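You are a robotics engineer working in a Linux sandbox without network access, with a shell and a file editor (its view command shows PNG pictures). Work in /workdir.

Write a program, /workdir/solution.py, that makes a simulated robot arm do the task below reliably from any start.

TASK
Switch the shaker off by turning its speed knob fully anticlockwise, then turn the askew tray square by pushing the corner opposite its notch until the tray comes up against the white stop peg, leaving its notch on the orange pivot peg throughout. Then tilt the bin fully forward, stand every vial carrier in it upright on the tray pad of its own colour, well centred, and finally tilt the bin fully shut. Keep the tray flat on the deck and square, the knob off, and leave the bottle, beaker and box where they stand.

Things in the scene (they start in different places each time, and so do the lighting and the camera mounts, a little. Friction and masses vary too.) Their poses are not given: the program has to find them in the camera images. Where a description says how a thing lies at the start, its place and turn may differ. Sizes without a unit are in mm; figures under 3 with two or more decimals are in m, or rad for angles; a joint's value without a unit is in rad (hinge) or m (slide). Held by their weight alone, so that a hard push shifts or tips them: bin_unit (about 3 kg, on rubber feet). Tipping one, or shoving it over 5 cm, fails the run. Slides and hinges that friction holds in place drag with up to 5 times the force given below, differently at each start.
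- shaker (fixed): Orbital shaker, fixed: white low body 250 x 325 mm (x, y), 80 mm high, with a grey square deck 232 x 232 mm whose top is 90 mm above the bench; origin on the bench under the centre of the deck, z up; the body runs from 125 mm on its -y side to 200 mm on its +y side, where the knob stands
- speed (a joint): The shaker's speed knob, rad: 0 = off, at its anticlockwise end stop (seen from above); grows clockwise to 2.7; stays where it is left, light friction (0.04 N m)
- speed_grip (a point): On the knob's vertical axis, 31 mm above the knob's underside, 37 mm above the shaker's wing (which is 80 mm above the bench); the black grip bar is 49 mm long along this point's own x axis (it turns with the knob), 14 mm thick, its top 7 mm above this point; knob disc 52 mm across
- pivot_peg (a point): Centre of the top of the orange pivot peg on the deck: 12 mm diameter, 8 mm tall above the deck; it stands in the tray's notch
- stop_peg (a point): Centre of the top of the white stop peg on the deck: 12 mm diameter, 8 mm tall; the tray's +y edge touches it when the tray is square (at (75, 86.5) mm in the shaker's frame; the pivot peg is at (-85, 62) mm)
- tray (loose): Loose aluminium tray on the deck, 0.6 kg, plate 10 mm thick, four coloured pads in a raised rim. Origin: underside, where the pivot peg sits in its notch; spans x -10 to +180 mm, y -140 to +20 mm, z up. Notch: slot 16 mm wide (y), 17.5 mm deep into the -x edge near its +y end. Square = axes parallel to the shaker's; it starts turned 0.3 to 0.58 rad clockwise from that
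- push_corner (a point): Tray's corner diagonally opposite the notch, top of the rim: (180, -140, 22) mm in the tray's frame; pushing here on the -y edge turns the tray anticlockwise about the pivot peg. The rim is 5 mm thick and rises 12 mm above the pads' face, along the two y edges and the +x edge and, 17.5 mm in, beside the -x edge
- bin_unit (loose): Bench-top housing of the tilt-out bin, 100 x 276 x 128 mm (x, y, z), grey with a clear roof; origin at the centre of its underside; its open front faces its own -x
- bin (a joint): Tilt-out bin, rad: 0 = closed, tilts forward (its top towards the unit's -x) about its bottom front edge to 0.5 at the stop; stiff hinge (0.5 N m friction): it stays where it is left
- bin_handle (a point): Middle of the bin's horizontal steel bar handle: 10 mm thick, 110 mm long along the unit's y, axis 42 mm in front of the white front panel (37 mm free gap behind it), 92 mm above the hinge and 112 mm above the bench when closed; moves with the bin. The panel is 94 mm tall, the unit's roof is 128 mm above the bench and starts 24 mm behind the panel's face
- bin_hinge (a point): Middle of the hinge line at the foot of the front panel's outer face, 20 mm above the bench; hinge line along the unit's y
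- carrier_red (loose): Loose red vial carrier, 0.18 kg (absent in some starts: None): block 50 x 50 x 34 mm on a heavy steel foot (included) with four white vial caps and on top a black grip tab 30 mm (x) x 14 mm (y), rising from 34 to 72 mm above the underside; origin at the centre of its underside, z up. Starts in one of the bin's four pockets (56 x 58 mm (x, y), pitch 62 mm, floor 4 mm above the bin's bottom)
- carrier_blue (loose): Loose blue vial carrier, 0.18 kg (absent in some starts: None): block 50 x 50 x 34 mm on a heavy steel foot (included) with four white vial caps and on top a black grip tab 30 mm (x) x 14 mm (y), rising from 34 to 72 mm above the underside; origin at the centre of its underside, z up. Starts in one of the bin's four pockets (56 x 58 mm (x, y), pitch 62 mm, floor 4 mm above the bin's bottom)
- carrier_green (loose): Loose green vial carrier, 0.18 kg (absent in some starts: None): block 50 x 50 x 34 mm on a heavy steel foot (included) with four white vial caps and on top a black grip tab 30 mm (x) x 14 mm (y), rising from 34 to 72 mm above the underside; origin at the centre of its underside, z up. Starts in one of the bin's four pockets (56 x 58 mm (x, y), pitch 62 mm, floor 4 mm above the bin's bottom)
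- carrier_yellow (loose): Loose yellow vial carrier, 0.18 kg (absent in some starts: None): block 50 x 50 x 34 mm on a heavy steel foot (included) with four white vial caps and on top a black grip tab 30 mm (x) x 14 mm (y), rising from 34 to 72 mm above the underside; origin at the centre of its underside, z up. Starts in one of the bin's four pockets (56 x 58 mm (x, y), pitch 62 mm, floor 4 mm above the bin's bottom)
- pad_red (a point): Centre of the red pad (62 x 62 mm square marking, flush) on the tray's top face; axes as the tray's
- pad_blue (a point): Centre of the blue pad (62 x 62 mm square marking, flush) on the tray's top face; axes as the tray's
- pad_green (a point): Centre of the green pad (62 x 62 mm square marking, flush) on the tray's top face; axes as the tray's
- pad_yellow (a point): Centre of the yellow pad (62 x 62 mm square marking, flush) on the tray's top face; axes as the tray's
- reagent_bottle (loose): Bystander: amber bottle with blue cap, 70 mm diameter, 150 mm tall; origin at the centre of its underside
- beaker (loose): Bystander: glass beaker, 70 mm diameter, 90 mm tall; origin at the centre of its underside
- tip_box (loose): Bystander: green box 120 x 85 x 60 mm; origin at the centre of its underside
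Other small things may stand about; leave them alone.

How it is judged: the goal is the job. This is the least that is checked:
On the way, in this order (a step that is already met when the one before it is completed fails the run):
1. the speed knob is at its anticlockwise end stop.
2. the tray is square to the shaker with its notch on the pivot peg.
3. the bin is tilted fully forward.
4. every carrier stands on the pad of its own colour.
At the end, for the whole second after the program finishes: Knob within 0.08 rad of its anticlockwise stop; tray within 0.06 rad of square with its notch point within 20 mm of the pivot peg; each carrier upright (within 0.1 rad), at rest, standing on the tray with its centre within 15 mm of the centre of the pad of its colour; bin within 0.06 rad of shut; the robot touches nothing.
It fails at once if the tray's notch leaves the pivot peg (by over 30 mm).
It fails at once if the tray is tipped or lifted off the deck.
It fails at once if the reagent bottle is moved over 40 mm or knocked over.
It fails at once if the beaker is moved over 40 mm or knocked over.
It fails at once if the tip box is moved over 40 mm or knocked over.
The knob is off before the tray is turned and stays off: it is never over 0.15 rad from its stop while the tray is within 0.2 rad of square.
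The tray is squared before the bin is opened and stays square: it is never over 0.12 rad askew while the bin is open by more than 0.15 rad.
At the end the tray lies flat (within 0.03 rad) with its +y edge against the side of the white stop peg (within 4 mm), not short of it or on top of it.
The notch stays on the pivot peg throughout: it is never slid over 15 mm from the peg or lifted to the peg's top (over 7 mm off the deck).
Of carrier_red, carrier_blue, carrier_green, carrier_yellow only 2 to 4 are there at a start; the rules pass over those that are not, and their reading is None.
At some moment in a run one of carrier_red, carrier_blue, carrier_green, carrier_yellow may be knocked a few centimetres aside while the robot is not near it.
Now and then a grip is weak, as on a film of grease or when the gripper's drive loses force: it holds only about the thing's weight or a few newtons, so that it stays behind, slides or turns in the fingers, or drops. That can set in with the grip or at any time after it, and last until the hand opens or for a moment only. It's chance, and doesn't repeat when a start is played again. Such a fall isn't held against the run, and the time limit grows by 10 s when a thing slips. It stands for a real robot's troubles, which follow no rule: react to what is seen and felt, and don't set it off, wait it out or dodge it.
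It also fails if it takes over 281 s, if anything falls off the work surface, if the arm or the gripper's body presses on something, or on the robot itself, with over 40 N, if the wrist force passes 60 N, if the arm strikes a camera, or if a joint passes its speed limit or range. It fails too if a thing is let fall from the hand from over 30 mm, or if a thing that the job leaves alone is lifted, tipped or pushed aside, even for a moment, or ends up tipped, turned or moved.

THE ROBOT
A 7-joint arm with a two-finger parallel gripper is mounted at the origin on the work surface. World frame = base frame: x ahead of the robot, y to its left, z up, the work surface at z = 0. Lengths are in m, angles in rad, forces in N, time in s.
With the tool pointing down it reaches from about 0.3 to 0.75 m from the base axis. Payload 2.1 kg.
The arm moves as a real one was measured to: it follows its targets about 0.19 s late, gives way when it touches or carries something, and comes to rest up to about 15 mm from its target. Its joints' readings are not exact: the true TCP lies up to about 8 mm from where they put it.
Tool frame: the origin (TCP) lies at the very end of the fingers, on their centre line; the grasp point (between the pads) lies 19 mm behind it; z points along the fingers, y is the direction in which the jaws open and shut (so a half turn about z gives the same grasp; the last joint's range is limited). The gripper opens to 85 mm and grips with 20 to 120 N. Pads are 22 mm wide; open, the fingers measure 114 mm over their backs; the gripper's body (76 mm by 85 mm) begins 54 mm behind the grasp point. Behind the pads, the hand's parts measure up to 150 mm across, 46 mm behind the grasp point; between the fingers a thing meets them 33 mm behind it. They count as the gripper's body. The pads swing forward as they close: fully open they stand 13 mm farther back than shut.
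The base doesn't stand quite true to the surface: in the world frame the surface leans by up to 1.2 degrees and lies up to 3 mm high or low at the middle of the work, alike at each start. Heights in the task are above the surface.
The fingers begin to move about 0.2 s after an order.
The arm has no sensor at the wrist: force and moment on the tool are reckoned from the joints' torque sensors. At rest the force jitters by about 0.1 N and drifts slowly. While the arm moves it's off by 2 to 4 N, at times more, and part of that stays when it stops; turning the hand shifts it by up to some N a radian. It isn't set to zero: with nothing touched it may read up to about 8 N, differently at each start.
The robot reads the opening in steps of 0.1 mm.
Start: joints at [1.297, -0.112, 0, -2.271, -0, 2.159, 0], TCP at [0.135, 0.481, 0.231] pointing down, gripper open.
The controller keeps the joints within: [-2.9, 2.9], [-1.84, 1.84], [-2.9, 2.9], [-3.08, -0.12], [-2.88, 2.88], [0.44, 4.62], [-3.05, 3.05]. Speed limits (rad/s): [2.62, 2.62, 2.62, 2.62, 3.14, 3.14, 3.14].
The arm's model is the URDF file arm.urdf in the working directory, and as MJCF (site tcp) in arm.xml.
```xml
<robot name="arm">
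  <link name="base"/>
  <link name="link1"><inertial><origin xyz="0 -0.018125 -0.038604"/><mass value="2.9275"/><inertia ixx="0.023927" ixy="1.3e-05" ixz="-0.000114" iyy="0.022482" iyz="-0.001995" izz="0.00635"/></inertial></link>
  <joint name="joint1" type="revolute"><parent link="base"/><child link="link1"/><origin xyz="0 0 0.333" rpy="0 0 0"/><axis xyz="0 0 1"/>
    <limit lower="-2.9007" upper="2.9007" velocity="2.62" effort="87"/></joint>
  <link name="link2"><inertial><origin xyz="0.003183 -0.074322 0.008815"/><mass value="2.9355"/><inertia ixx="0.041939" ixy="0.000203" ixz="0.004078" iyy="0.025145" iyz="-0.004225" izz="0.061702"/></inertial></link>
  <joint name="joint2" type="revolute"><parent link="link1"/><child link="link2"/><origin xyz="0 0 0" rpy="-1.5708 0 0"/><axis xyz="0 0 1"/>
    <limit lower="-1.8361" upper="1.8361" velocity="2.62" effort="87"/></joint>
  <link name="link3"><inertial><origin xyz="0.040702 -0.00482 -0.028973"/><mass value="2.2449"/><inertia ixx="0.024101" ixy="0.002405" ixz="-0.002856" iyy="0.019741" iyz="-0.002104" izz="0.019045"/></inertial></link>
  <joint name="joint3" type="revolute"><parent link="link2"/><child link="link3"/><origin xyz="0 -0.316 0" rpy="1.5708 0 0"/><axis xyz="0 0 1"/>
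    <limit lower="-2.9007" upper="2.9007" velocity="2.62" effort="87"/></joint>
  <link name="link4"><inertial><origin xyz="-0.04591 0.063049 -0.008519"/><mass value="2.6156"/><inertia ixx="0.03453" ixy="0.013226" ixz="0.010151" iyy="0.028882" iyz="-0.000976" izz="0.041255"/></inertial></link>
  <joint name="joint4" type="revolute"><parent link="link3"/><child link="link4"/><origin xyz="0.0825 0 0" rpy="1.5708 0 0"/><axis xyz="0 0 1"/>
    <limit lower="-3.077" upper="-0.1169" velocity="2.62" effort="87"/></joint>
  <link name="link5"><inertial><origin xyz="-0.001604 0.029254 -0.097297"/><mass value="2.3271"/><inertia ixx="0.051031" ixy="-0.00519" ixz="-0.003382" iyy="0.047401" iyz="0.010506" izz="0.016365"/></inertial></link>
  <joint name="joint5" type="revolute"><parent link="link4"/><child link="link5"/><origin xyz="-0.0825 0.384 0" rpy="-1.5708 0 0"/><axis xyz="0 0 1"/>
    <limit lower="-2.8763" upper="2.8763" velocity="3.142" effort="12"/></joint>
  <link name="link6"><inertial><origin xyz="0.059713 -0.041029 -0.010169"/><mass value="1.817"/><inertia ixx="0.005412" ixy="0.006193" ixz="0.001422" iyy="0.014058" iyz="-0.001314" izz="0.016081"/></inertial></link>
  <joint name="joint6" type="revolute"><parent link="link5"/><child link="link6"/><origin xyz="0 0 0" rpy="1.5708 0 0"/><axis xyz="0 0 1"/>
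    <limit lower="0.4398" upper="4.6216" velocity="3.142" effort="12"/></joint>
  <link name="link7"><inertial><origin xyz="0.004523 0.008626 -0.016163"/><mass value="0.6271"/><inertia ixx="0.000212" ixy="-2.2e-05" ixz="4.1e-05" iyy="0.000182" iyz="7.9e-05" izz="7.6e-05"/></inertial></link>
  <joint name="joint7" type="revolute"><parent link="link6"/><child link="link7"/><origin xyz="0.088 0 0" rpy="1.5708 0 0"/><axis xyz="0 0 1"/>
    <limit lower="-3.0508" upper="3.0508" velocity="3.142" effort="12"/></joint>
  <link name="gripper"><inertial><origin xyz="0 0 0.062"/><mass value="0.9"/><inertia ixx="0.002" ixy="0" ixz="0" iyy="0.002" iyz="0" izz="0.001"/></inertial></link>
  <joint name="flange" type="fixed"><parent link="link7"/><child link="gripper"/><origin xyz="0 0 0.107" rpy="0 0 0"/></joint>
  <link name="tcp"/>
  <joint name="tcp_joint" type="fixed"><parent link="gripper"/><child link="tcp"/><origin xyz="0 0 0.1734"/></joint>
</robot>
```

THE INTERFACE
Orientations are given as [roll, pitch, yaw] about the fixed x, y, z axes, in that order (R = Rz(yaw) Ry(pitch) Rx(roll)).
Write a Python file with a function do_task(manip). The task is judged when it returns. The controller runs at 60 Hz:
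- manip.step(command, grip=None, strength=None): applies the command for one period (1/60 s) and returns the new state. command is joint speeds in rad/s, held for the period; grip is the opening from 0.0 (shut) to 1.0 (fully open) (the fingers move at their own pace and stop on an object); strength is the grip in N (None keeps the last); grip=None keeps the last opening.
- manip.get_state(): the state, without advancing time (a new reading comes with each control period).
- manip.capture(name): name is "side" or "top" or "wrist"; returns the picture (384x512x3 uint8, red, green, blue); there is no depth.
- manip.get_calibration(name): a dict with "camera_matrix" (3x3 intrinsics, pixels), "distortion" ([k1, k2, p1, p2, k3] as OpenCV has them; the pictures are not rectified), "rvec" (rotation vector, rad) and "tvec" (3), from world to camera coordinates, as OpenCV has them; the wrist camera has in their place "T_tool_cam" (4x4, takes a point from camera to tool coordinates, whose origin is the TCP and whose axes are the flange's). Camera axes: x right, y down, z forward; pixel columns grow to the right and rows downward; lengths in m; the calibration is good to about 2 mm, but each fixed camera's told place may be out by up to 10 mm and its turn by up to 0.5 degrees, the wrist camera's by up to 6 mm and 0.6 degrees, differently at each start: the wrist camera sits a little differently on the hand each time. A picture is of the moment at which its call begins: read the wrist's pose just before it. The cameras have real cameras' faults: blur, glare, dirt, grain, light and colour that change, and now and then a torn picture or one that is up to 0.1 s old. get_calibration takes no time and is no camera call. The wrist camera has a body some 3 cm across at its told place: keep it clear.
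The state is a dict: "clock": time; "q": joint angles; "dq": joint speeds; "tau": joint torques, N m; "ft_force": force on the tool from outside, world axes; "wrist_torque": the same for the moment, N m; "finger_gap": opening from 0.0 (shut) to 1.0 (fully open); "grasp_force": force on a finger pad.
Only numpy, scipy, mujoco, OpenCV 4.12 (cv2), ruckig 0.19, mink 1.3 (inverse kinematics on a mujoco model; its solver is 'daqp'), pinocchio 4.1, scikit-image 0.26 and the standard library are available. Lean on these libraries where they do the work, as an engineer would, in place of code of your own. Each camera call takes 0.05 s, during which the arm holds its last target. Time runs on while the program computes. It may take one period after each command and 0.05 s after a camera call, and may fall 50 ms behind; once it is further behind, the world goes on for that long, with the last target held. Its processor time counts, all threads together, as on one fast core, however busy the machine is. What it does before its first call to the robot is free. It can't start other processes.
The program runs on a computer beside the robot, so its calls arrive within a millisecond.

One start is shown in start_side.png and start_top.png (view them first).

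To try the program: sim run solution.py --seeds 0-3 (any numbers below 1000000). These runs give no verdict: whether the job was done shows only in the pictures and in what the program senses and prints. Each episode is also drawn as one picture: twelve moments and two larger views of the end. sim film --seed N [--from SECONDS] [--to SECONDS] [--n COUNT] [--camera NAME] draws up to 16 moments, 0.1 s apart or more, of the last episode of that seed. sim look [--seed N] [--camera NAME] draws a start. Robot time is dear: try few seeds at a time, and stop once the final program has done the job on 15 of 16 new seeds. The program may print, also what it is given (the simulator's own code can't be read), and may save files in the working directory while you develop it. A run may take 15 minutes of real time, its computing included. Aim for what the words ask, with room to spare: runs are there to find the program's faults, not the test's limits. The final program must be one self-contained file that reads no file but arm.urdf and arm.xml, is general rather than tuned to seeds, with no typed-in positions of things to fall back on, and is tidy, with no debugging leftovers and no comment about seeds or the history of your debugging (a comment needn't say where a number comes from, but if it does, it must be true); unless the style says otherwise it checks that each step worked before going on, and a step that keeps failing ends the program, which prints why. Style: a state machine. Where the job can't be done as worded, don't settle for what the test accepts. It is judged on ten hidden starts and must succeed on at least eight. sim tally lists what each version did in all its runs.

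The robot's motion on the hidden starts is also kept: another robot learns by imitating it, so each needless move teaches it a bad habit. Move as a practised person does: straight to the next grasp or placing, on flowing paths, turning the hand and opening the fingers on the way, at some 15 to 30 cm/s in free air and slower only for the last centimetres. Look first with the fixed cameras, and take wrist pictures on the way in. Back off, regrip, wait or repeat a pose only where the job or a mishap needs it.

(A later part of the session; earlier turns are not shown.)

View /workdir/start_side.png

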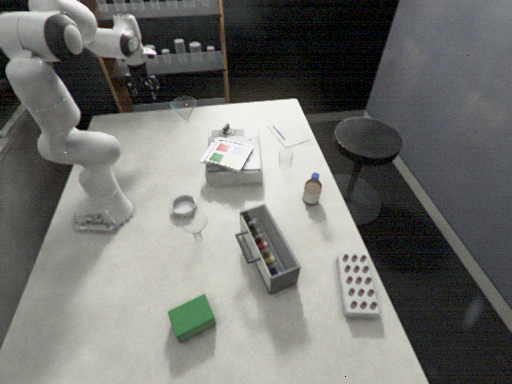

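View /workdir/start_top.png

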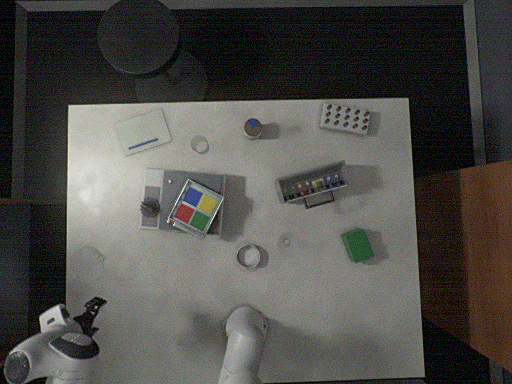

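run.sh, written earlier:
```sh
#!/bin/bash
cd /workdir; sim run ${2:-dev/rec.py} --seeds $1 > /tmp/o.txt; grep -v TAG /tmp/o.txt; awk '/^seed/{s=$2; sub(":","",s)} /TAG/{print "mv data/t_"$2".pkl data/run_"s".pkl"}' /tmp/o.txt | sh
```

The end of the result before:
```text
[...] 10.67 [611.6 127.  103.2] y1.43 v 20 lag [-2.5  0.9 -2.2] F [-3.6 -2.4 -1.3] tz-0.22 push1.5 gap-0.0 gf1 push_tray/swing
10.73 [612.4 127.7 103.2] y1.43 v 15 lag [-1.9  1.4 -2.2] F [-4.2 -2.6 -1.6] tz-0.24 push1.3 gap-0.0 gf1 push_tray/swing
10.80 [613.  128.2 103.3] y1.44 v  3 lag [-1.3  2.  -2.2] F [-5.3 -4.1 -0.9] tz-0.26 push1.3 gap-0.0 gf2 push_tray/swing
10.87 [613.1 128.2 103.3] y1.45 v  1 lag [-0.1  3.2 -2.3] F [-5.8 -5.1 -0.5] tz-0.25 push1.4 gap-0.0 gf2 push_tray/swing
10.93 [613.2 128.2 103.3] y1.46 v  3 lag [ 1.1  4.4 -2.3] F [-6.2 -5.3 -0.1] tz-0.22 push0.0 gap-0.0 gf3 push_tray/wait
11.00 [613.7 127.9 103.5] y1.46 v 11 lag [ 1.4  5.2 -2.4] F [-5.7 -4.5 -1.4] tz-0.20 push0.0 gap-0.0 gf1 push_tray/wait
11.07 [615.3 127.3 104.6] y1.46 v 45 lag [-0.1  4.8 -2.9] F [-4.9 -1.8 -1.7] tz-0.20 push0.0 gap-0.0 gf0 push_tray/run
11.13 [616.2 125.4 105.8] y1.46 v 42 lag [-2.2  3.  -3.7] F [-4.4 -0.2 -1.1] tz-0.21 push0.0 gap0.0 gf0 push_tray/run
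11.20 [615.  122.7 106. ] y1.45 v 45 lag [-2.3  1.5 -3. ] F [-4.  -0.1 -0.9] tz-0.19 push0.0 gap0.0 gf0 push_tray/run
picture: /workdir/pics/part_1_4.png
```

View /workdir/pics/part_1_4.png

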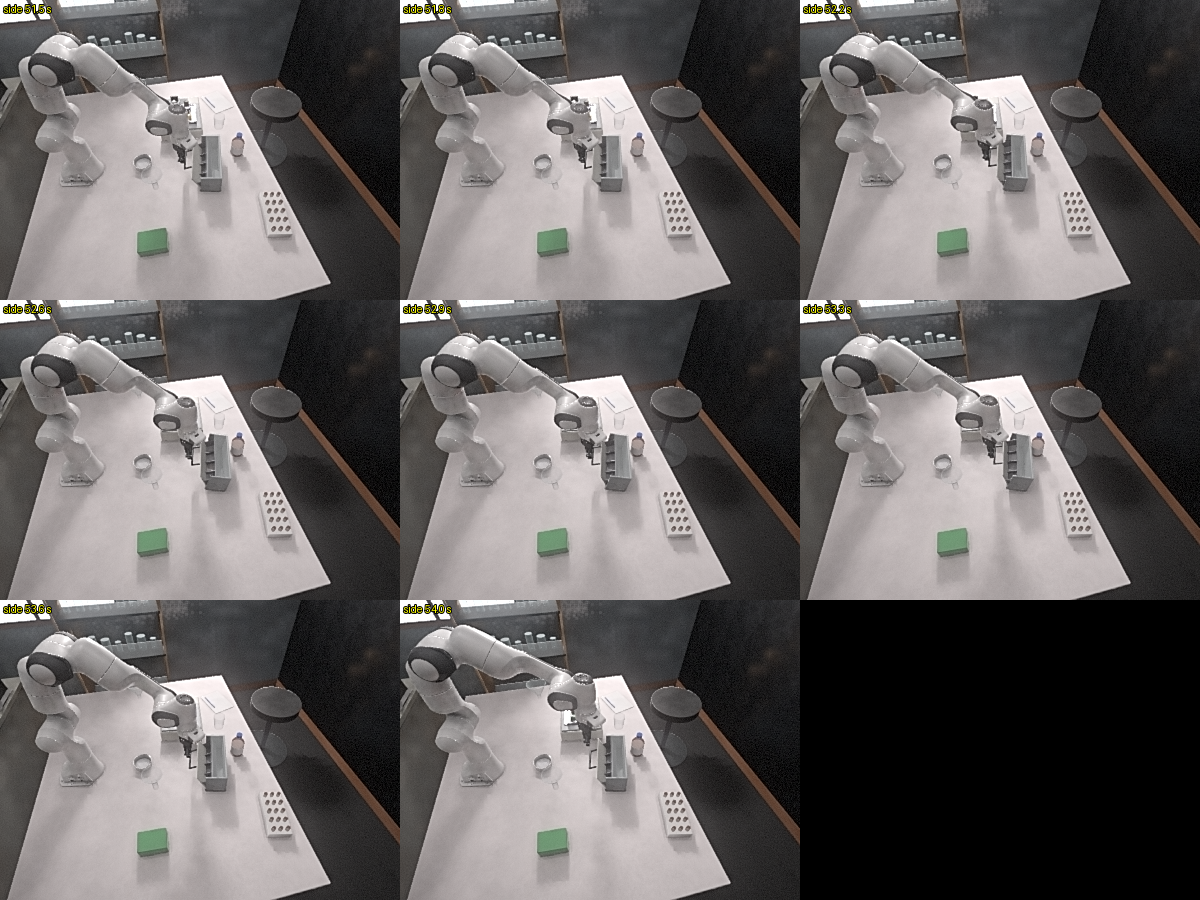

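```bash
cd /workdir; cat > dev/mom.py <<'E'
from show import *
np.set_printoptions(precision=2)
for s in sys.argv[1:]:
  d=load(s); h=d['job']['hinge']; R=h[:3,:3]
  for key in ('open_bin/swing','shut_bin/swing'):
    I=[i for i,l in enumerate(d['log']) if key in l['where']]
    if not I: continue
    l0=d['log'][I[0]-(22 if 'shut' in key else 25)]; print(s,key)
    for i in range(I[0],I[-1]+14,6):
        l=d['log'][i]; F=-R.T@(l['force']-l0['force']); T=-R.T@(l['torque']-l0['torque']); H=np.linalg.inv(h)@l['hand']; r=H[:3,3]
        print('%.2f'%l['clock'],'tcp',(r*1e3).round(1),'lean %.3f'%np.arctan2(-H[0,2],H[2,2]),'F',F,'Ty %.2f'%T[1],'rxF %.2f'%np.cross(r,F)[1],'M %.2f'%(np.cross(r,F)[1]+T[1]),'push %.0f gap %.1f'%(np.linalg.norm(l['push']),l['finger_gap']*85))
E
python dev/mom.py 4; python - <<'E'
import sys; sys.path.insert(0,'dev')
from show import *
d=load(4); I=[i for i,p in enumerate(d['pics']) if p.t>49.5]; print(I)
grid([shown(d,i,k=1.8) for i in (I[2],I[-2])]+[show(d['pics'][i],None,(210,140,330,230),7.68) for i in (1,I[-1])],2) if 0 else None
a=[shown(d,i,k=1.5) for i in (I[2],I[-2],8,9)]
grid(a,2)
E
```

View /tmp/a.png

```text
4 open_bin/swing
14.42 tcp [-43.5  -0.5  78.9] lean -0.003 F [ 1.35  0.18 -0.75] Ty -0.34 rxF 0.07 M -0.26 push 0 gap 7.8
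14.52 tcp [-43.5  -0.4  79. ] lean -0.003 F [ 0.76  0.1  -0.1 ] Ty -0.19 rxF 0.06 M -0.14 push 0 gap 7.8
14.62 tcp [-43.5  -0.4  78.8] lean 0.005 F [ 0.48 -0.24 -2.49] Ty -0.31 rxF -0.07 M -0.38 push 0 gap 7.8
14.72 tcp [-43.3  -0.2  78.7] lean 0.034 F [-1.87 -1.12 -2.2 ] Ty 0.31 rxF -0.24 M 0.07 push 0 gap 7.8
14.82 tcp [-43.   -0.1  78.6] lean 0.061 F [-3.8  -0.5  -2.72] Ty 0.73 rxF -0.42 M 0.32 push 1 gap 7.8
14.92 tcp [-42.8   0.2  78.5] lean 0.085 F [-5.41 -0.83 -3.76] Ty 1.06 rxF -0.59 M 0.47 push 3 gap 7.8
15.02 tcp [-42.9   0.4  78.2] lean 0.109 F [-7.37 -0.08 -4.89] Ty 1.45 rxF -0.79 M 0.66 push 5 gap 7.8
15.12 tcp [-45.5   0.6  76.8] lean 0.127 F [-8.1   0.11 -6.46] Ty 1.67 rxF -0.92 M 0.75 push 7 gap 7.8
15.22 tcp [-49.7   0.9  74.4] lean 0.144 F [-7.99 -1.   -7.79] Ty 1.82 rxF -0.98 M 0.84 push 10 gap 7.8
15.32 tcp [-54.1   1.2  71.5] lean 0.162 F [-8.12 -1.49 -8.65] Ty 2.02 rxF -1.05 M 0.98 push 12 gap 7.8
15.42 tcp [-58.5   1.6  68.4] lean 0.179 F [ -7.45  -1.75 -11.67] Ty 2.24 rxF -1.19 M 1.04 push 14 gap 7.8
15.52 tcp [-62.7   1.9  64.9] lean 0.195 F [ -7.95  -1.42 -12.07] Ty 2.50 rxF -1.27 M 1.23 push 16 gap 7.8
15.62 tcp [-66.2   2.2  61.8] lean 0.206 F [ -7.44  -1.66 -14.18] Ty 2.67 rxF -1.40 M 1.27 push 18 gap 7.8
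15.72 tcp [-69.1   2.4  59. ] lean 0.212 F [ -6.49  -1.79 -16.62] Ty 2.65 rxF -1.53 M 1.12 push 20 gap 7.8
15.82 tcp [-71.9   2.6  56.1] lean 0.219 F [ -7.1   -1.96 -16.68] Ty 3.00 rxF -1.60 M 1.40 push 22 gap 7.8
15.92 tcp [-74.2   2.8  53.5] lean 0.229 F [ -8.57  -1.78 -16.26] Ty 3.43 rxF -1.66 M 1.76 push 24 gap 7.8
16.02 tcp [-76.9   3.   50.4] lean 0.235 F [ -7.62  -2.15 -15.99] Ty 3.25 rxF -1.61 M 1.64 push 25 gap 7.8
16.12 tcp [-80.3   3.2  46.2] lean 0.239 F [ -5.93  -2.22 -19.25] Ty 3.02 rxF -1.82 M 1.20 push 26 gap 7.8
16.22 tcp [-82.4   3.4  43.4] lean 0.245 F [ -4.8   -1.96 -19.19] Ty 2.79 rxF -1.79 M 1.00 push 27 gap 7.8
16.32 tcp [-86.4   3.6  38.7] lean 0.244 F [ -3.91  -0.94 -17.68] Ty 2.43 rxF -1.68 M 0.75 push 0 gap 7.8
16.42 tcp [-85.1   3.7  40. ] lean 0.251 F [  0.93  -0.32 -15.83] Ty 1.24 rxF -1.31 M -0.07 push 0 gap 7.8
4 shut_bin/swing
51.18 tcp [-97.5  -1.1  46.2] lean 0.002 F [ 1.14 -0.72 -0.53] Ty -0.43 rxF 0.00 M -0.43 push 0 gap 0.0
51.28 tcp [-97.9  -1.1  46.1] lean -0.003 F [ 1.86 -0.8  -0.36] Ty -0.53 rxF 0.05 M -0.48 push 0 gap 0.0
51.38 tcp [-97.7  -1.1  46.4] lean -0.004 F [ 2.47 -0.6   0.67] Ty -0.60 rxF 0.18 M -0.42 push 0 gap 0.0
51.48 tcp [-97.7  -1.1  47.5] lean -0.009 F [ 2.99 -1.11  2.93] Ty -0.75 rxF 0.43 M -0.33 push 1 gap 0.0
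51.58 tcp [-97.6  -1.1  48.6] lean -0.015 F [ 3.98 -0.53  4.27] Ty -1.00 rxF 0.61 M -0.39 push 3 gap 0.0
51.68 tcp [-97.2  -1.1  49.8] lean -0.020 F [ 5.32 -0.39  5.31] Ty -1.35 rxF 0.78 M -0.57 push 6 gap 0.0
51.78 tcp [-96.3  -1.1  51.6] lean -0.027 F [8.66 1.35 4.18] Ty -2.20 rxF 0.85 M -1.36 push 9 gap 0.0
51.88 tcp [-94.9  -1.1  54.3] lean -0.034 F [12.58  2.4   2.06] Ty -3.22 rxF 0.88 M -2.34 push 12 gap 0.0
51.98 tcp [-91.2  -1.1  58.3] lean -0.035 F [13.96 -0.38  1.24] Ty -3.59 rxF 0.93 M -2.66 push 15 gap -0.0
52.08 tcp [-84.4  -1.1  63.3] lean -0.029 F [14.69  0.27  0.28] Ty -3.76 rxF 0.95 M -2.80 push 16 gap -0.0
52.18 tcp [-76.1  -1.1  68.7] lean -0.019 F [14.46 -0.32 -0.46] Ty -3.72 rxF 0.96 M -2.76 push 18 gap -0.0
52.28 tcp [-68.1  -1.1  73.6] lean -0.011 F [14.62  0.32 -1.12] Ty -3.73 rxF 1.00 M -2.74 push 18 gap -0.0
52.38 tcp [-62.4  -1.1  76.9] lean -0.004 F [14.42  0.52 -2.08] Ty -3.71 rxF 0.98 M -2.73 push 17 gap -0.0
52.48 tcp [-60.   -1.1  78.7] lean -0.003 F [14.27  0.06 -1.98] Ty -3.69 rxF 1.00 M -2.69 push 17 gap -0.0
52.58 tcp [-59.4  -1.1  79.6] lean -0.006 F [14.95  0.78 -1.88] Ty -3.82 rxF 1.08 M -2.74 push 16 gap -0.0
52.68 tcp [-59.   -1.1  80.1] lean -0.009 F [15.06  1.53 -2.46] Ty -3.89 rxF 1.06 M -2.83 push 16 gap -0.0
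52.78 tcp [-58.6  -1.1  80.8] lean -0.012 F [15.58  2.24 -3.66] Ty -4.08 rxF 1.04 M -3.03 push 16 gap -0.0
52.88 tcp [-57.9  -1.   81.8] lean -0.014 F [16.69  2.13 -4.43] Ty -4.33 rxF 1.11 M -3.22 push 17 gap -0.0
52.98 tcp [-56.8  -1.1  83.3] lean -0.016 F [17.41  2.34 -4.16] Ty -4.45 rxF 1.21 M -3.24 push 18 gap -0.0
53.08 tcp [-53.7  -1.1  85.1] lean -0.012 F [17.09  1.74 -3.9 ] Ty -4.32 rxF 1.24 M -3.07 push 18 gap -0.0
53.18 tcp [-49.6  -1.   86.9] lean -0.007 F [16.36 -0.04 -3.92] Ty -4.20 rxF 1.23 M -2.97 push 0 gap -0.0
53.28 tcp [-48.   -1.   88.5] lean -0.003 F [10.4  -0.41 -0.61] Ty -2.66 rxF 0.89 M -1.77 push 0 gap -0.0
[32, 33, 34, 35, 36, 37]
```

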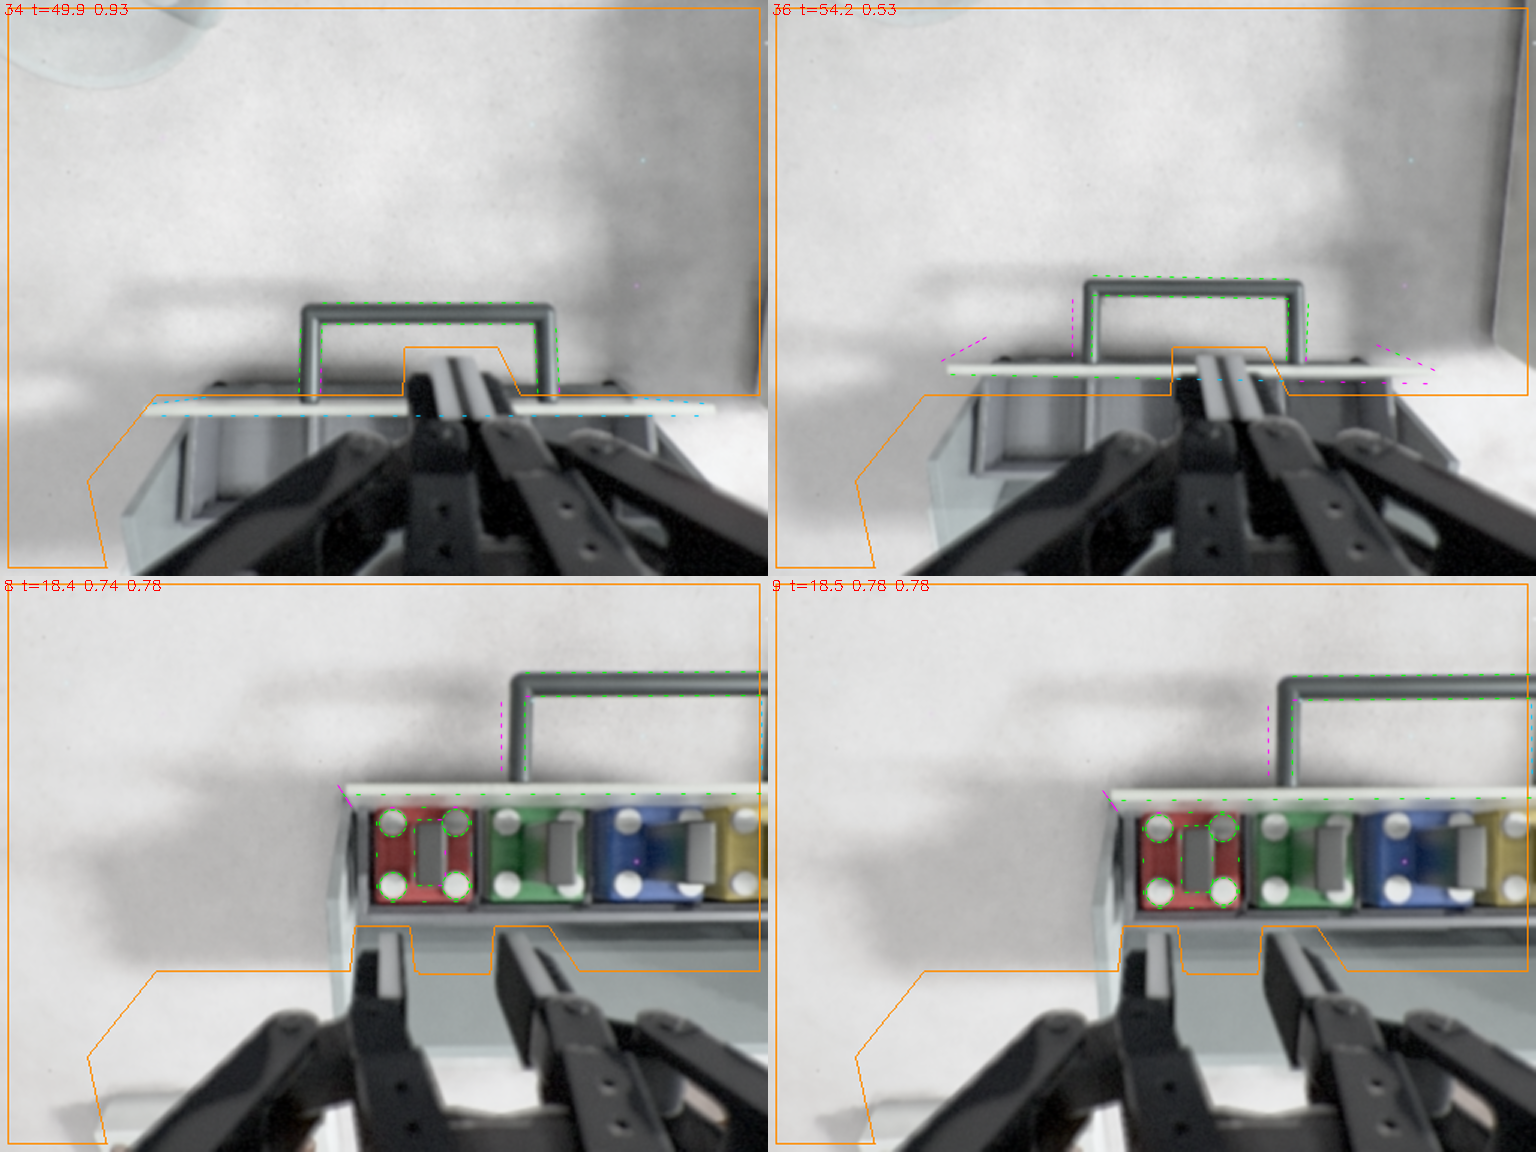

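```bash
cd /workdir; python - <<'E'
s=open('solution.py').read()
def rep(a,b,n=1):
    global s
    assert s.count(a)>=1,a
    s=s.replace(a,b)
def between(a,b,new):
    global s
    i=s.index(a); j=s.index(b,i); s=s[:i]+new+s[j:]
rep("        print(self.pockets.round(2).tolist())\n","")
rep("""        shift = shifts[match(pic, uv + shifts, normal, outline[:, 6:9]).argmax()]""","""        nearness = 1 - 0.1 * (shifts ** 2).sum((1, 2)) / search ** 2
        shift = shifts[(match(pic, uv + shifts, normal, outline[:, 6:9]) * nearness).argmax()]""")
between("BIN = np.vstack","POCKETS =",'''PANEL_TOP = at(0, 0, 94)
BIN = np.vstack([rod((-42, -52, 92), (-42, 52, 92), 5, DARK, 16),
                 mirrored(rod((-36, 55, 92), (-4, 55, 92), 5, DARK, 7), line((5, 0, 94), (5, 126, 94), LIGHT, 12))])
PANEL_FACE = mirrored(line((0, 130, 90), (0, 130, 10), LIGHT, 8), line((0, 126, 0), (0, 0, 0), LIGHT, 12))
''')
rep("""        p, quality = fit(pic, lambda p: moved(frames(p)[1], BIN), spread, search=25)""","""        from_front = (np.linalg.inv(tilted(self.hinge, angle)) @ pic.pose)[0, 3] < -0.06
        outline = np.vstack([BIN, PANEL_FACE]) if from_front else BIN
        p, quality = fit(pic, lambda p: moved(frames(p)[1], outline), spread, search=min(5 * play, 25))""")
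rep("gap = arm.grasp(60)\n        reached","gap = arm.grasp(30)\n        reached")
between("    def shut_bin","    # -------------------------------------------------------------- carriers",'''    def shut_bin(self):
        """Push the panel's top edge with the side of the shut fingers, which lean over it.

        The push is aimed just above the unit's rear feet: a level or rising one would tip it.
        """
        arm = self.arm
        contact = at(11, 0, 16)

        def edge(angle):
            return (tilted(self.hinge, angle) @ PANEL_TOP)[:3, 3]

        def pushing(angle):
            return frame(edge(angle), yaw_of(self.hinge), 0.35) @ np.linalg.inv(contact)

        def angle_now():
            x = (np.linalg.inv(self.hinge) @ arm.hand @ contact)[0, 3]
            return np.arcsin(np.clip(-x / PANEL_TOP[2, 3], -1, 1))

        arm.opening, arm.strength = 0, 80
        self.approach(pushing(BIN_OPEN) @ at(x=-6), 110, 35)
        _, q, self.hinge, angle = self.sight(lambda pic: self.measure_bin(pic, BIN_OPEN, 3), "the bin")
        print('angle', angle, q)
        arm.go(pushing(angle) @ at(x=-6, z=30), 0.15)
        arm.run(0.35)
        arm.go(pushing(angle) @ at(x=-6), 0.1)
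        arm.run(0.25)
        arm.go(pushing(angle), 0.04)
        arm.run(0.1)
        print('shut', arm.swing(pushing, angle_now, lambda a: apply(self.hinge, (0.095, 0, 0.015)) - edge(a),
                                angle, 0.0, 0.094, 0.04, 45))
        arm.go(arm.goal @ at(x=-7), 0.1)
        arm.wait(0.25)
        arm.yielding = False
        arm.go(arm.goal @ at(z=50), 0.2)
        arm.run(0.35)
        arm.go(self.hinge @ at(-70, 0, 190, pitch=-0.1), 0.2)
        arm.run(0.1)
        print('angle', self.sight(lambda pic: self.measure_bin(pic, 0.01, 4), "the bin")[1:])
        self.watch_tray()
        arm.run()

''')
open('solution.py','w').write(s)
E
cat > dev/binonly.py <<'E'
import sys; sys.path.insert(0,'dev')
import rec
def patch(S):
    S.Job.reach_knob=lambda j:j.open_bin
    S.Job.tray_askew=lambda j,p:0
    S.Job.choose=lambda j:j.shut_bin
def do_task(m): rec.do_task(m,patch)
E
sed -i 's/Ty %.2f.%T\[1\],.rxF %.2f.%np.cross(r,F)\[1\],.M %.2f.%(np.cross(r,F)\[1\]+T\[1\])/M %.2f'"'"'%(np.cross(r+.268*H[:3,2],F)[1]+T[1])/' dev/mom.py; time dev/run.sh 3-6 dev/binonly.py | grep -v '^ *\['\ ; python dev/mom.py 4
```

```text
seed 3: ran (15.98 s, 0.22 s of it while the program computed)
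  peaks (forces smoothed over 0.04 s; joint_speed as a share of its limit): {'wrist_N': 20.74, 'joint_speed': 0.69}
  printed:
    [3.5] askew 0
    [7.1] bin 8.695081967213113 0.5760208207536917
    [9.4] angle 0.4971219830063352 1.0
    [12.3] shut -0.0034226245938519403
    [14.6] angle (np.float64(0.8265005833336249), array([[ 0.993 ,  0.1185,  0.0005,  0.5475],
           [-0.1185,  0.9929,  0.0041, -0.3338],
seed 4: ran (15.14 s, 0.21 s of it while the program computed)
  peaks (forces smoothed over 0.04 s; joint_speed as a share of its limit): {'wrist_N': 18.18, 'joint_speed': 0.65}
  printed:
    [2.9] askew 0
    [6.5] bin 8.695081967213113 0.5716644586330002
    [8.9] angle 0.5108894179553964 1.0
    [11.6] shut 0.01917831787365418
    [13.7] angle (np.float64(0.6624723243541867), array([[ 0.9774,  0.2112, -0.0003,  0.5907],
           [-0.2112,  0.9774, -0.0012, -0.1258],
seed 5: ran (15.61 s, 0.23 s of it while the program computed)
  peaks (forces smoothed over 0.04 s; joint_speed as a share of its limit): {'wrist_N': 20.5, 'joint_speed': 0.68}
  printed:
    [3.0] askew 0
    [6.5] bin 8.591569086651052 0.5742362181778407
    [8.8] angle 0.5009969722213821 0.7142857142857143
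    [11.9] shut -0.07756673226528953
    [14.2] angle (np.float64(0.6097531581046373), array([[ 0.9991, -0.0418,  0.0001,  0.5893],
seed 6: ran (15.28 s, 0.23 s of it while the program computed)
  peaks (forces smoothed over 0.04 s; joint_speed as a share of its limit): {'wrist_N': 18.24, 'joint_speed': 0.7}
  printed:
    [3.3] askew 0
    [6.8] bin 8.695081967213113 0.5027250327908479
    [9.1] angle 0.5044699172313664 0.9977009965763396
    [12.1] shut -0.0023446312769926183
    [13.9] angle (np.float64(0.9677419354838709), array([[ 0.9824, -0.187 ,  0.0005,  0.5988],
seed 3 drawn, picture: /workdir/pics/film_33_3.png
seed 4 drawn, picture: /workdir/pics/film_33_4.png
seed 5 drawn, picture: /workdir/pics/film_33_5.png
seed 6 drawn, picture: /workdir/pics/film_33_6.png
4 run
4 open_bin/swing
4.90 tcp [-43.2   4.4  79.1] lean -0.004 F [-0.07 -0.32  0.14] M -0.09 push 0 gap 8.7
5.00 tcp [-43.2   4.5  79.1] lean -0.004 F [-0.64 -0.51  0.66] M -0.14 push 0 gap 8.7
5.10 tcp [-43.1   4.5  79. ] lean 0.005 F [-0.07 -1.25 -1.61] M -0.33 push 0 gap 8.7
5.20 tcp [-42.9   4.7  78.9] lean 0.034 F [-2.36 -1.4  -1.54] M -0.54 push 0 gap 8.7
5.30 tcp [-42.5   4.9  78.9] lean 0.061 F [-4.39 -0.71 -3.23] M -0.86 push 1 gap 8.7
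5.40 tcp [-42.2   5.1  78.6] lean 0.085 F [-5.81 -1.26 -3.71] M -1.07 push 3 gap 8.7
5.50 tcp [-42.    5.3  78.3] lean 0.111 F [-7.84 -1.67 -5.57] M -1.37 push 5 gap 8.7
5.60 tcp [-43.    5.5  77.7] lean 0.133 F [-8.99 -1.68 -6.29] M -1.58 push 7 gap 8.7
5.70 tcp [-46.5   5.7  75.8] lean 0.151 F [-9.31 -1.7  -7.7 ] M -1.67 push 10 gap 8.7
5.80 tcp [-51.    6.1  73.1] lean 0.168 F [-9.05 -1.98 -8.8 ] M -1.60 push 12 gap 8.7
5.90 tcp [-55.6   6.4  70. ] lean 0.185 F [ -9.35  -1.74 -11.05] M -1.67 push 14 gap 8.7
6.00 tcp [-60.1   6.7  66.5] lean 0.200 F [ -9.08  -1.77 -11.93] M -1.57 push 16 gap 8.7
6.10 tcp [-63.9   6.9  63.3] lean 0.210 F [ -9.21  -2.19 -12.9 ] M -1.61 push 18 gap 8.7
6.20 tcp [-67.1   7.1  60.2] lean 0.215 F [-10.    -1.94 -13.18] M -1.72 push 20 gap 8.7
6.30 tcp [-71.6   7.3  56.1] lean 0.218 F [ -9.7   -1.81 -14.2 ] M -1.74 push 23 gap 8.7
6.40 tcp [-76.7   7.5  50.7] lean 0.219 F [ -9.29  -0.95 -14.07] M -1.66 push 24 gap 8.7
6.50 tcp [-81.1   7.7  45.3] lean 0.221 F [ -7.57  -2.41 -15.49] M -1.77 push 24 gap 8.7
6.60 tcp [-84.8   7.9  40.8] lean 0.223 F [ -5.76  -3.02 -17.36] M -1.81 push 0 gap 8.7
6.70 tcp [-85.7   8.   39.2] lean 0.227 F [ -3.05  -1.52 -13.16] M -1.33 push 0 gap 8.7
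4 shut_bin/swing
10.00 tcp [-65.4   0.7  70.2] lean -0.354 F [ 1.16 -0.8   0.86] M 0.27 push 0 gap 0.0
10.10 tcp [-63.4   0.7  69.9] lean -0.354 F [ 3.88 -1.38  0.74] M 0.53 push 1 gap 0.0
10.20 tcp [-63.2   0.8  70.3] lean -0.355 F [ 4.86 -1.56  1.48] M 0.75 push 1 gap 0.0
10.30 tcp [-63.1   0.7  70.5] lean -0.363 F [ 6.87 -1.11  1.93] M 0.94 push 3 gap 0.0
10.40 tcp [-63.    0.7  70.7] lean -0.372 F [ 9.08 -0.5   1.23] M 1.08 push 5 gap 0.0
10.50 tcp [-62.9   0.6  70.8] lean -0.381 F [11.88 -0.16  0.01] M 1.24 push 9 gap 0.0
10.60 tcp [-61.4   0.6  71.6] lean -0.387 F [14.24 -0.74 -1.52] M 1.37 push 12 gap 0.0
10.70 tcp [-56.8   0.4  73.6] lean -0.385 F [14.99 -0.48 -2.69] M 1.37 push 15 gap 0.0
10.80 tcp [-49.6   0.2  76.2] lean -0.377 F [15.21  0.07 -4.3 ] M 1.39 push 18 gap 0.0
10.90 tcp [-41.    0.1  78.5] lean -0.367 F [14.82 -0.97 -6.9 ] M 1.36 push 20 gap 0.0
11.00 tcp [-32.1  -0.1  80. ] lean -0.355 F [13.13 -0.59 -8.56] M 1.14 push 21 gap -0.0
11.10 tcp [-23.9  -0.3  80.7] lean -0.346 F [ 11.73  -0.19 -10.02] M 1.07 push 20 gap -0.0
11.20 tcp [-17.3  -0.4  80.8] lean -0.341 F [ 11.97  -0.27 -11.52] M 1.10 push 19 gap -0.0
11.30 tcp [-17.7  -0.5  81. ] lean -0.349 F [ 12.93  -0.23 -11.8 ] M 1.28 push 18 gap -0.0
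11.40 tcp [-17.8  -0.5  81.1] lean -0.354 F [ 13.42  -0.42 -11.48] M 1.39 push 17 gap -0.0
11.50 tcp [-17.8  -0.5  81.2] lean -0.358 F [ 13.89  -0.56 -11.24] M 1.43 push 17 gap -0.0
11.60 tcp [-17.8  -0.6  81.2] lean -0.363 F [ 14.68  -0.44 -11.02] M 1.51 push 18 gap -0.0
11.70 tcp [-17.8  -0.5  81.3] lean -0.369 F [ 15.05  -0.63 -11.11] M 1.47 push 0 gap -0.0
11.80 tcp [-18.1  -0.6  81.7] lean -0.371 F [11.41 -0.94 -7.27] M 1.08 push 0 gap -0.0

real	0m28.875s
user	0m0.047s
sys	0m0.011s
```

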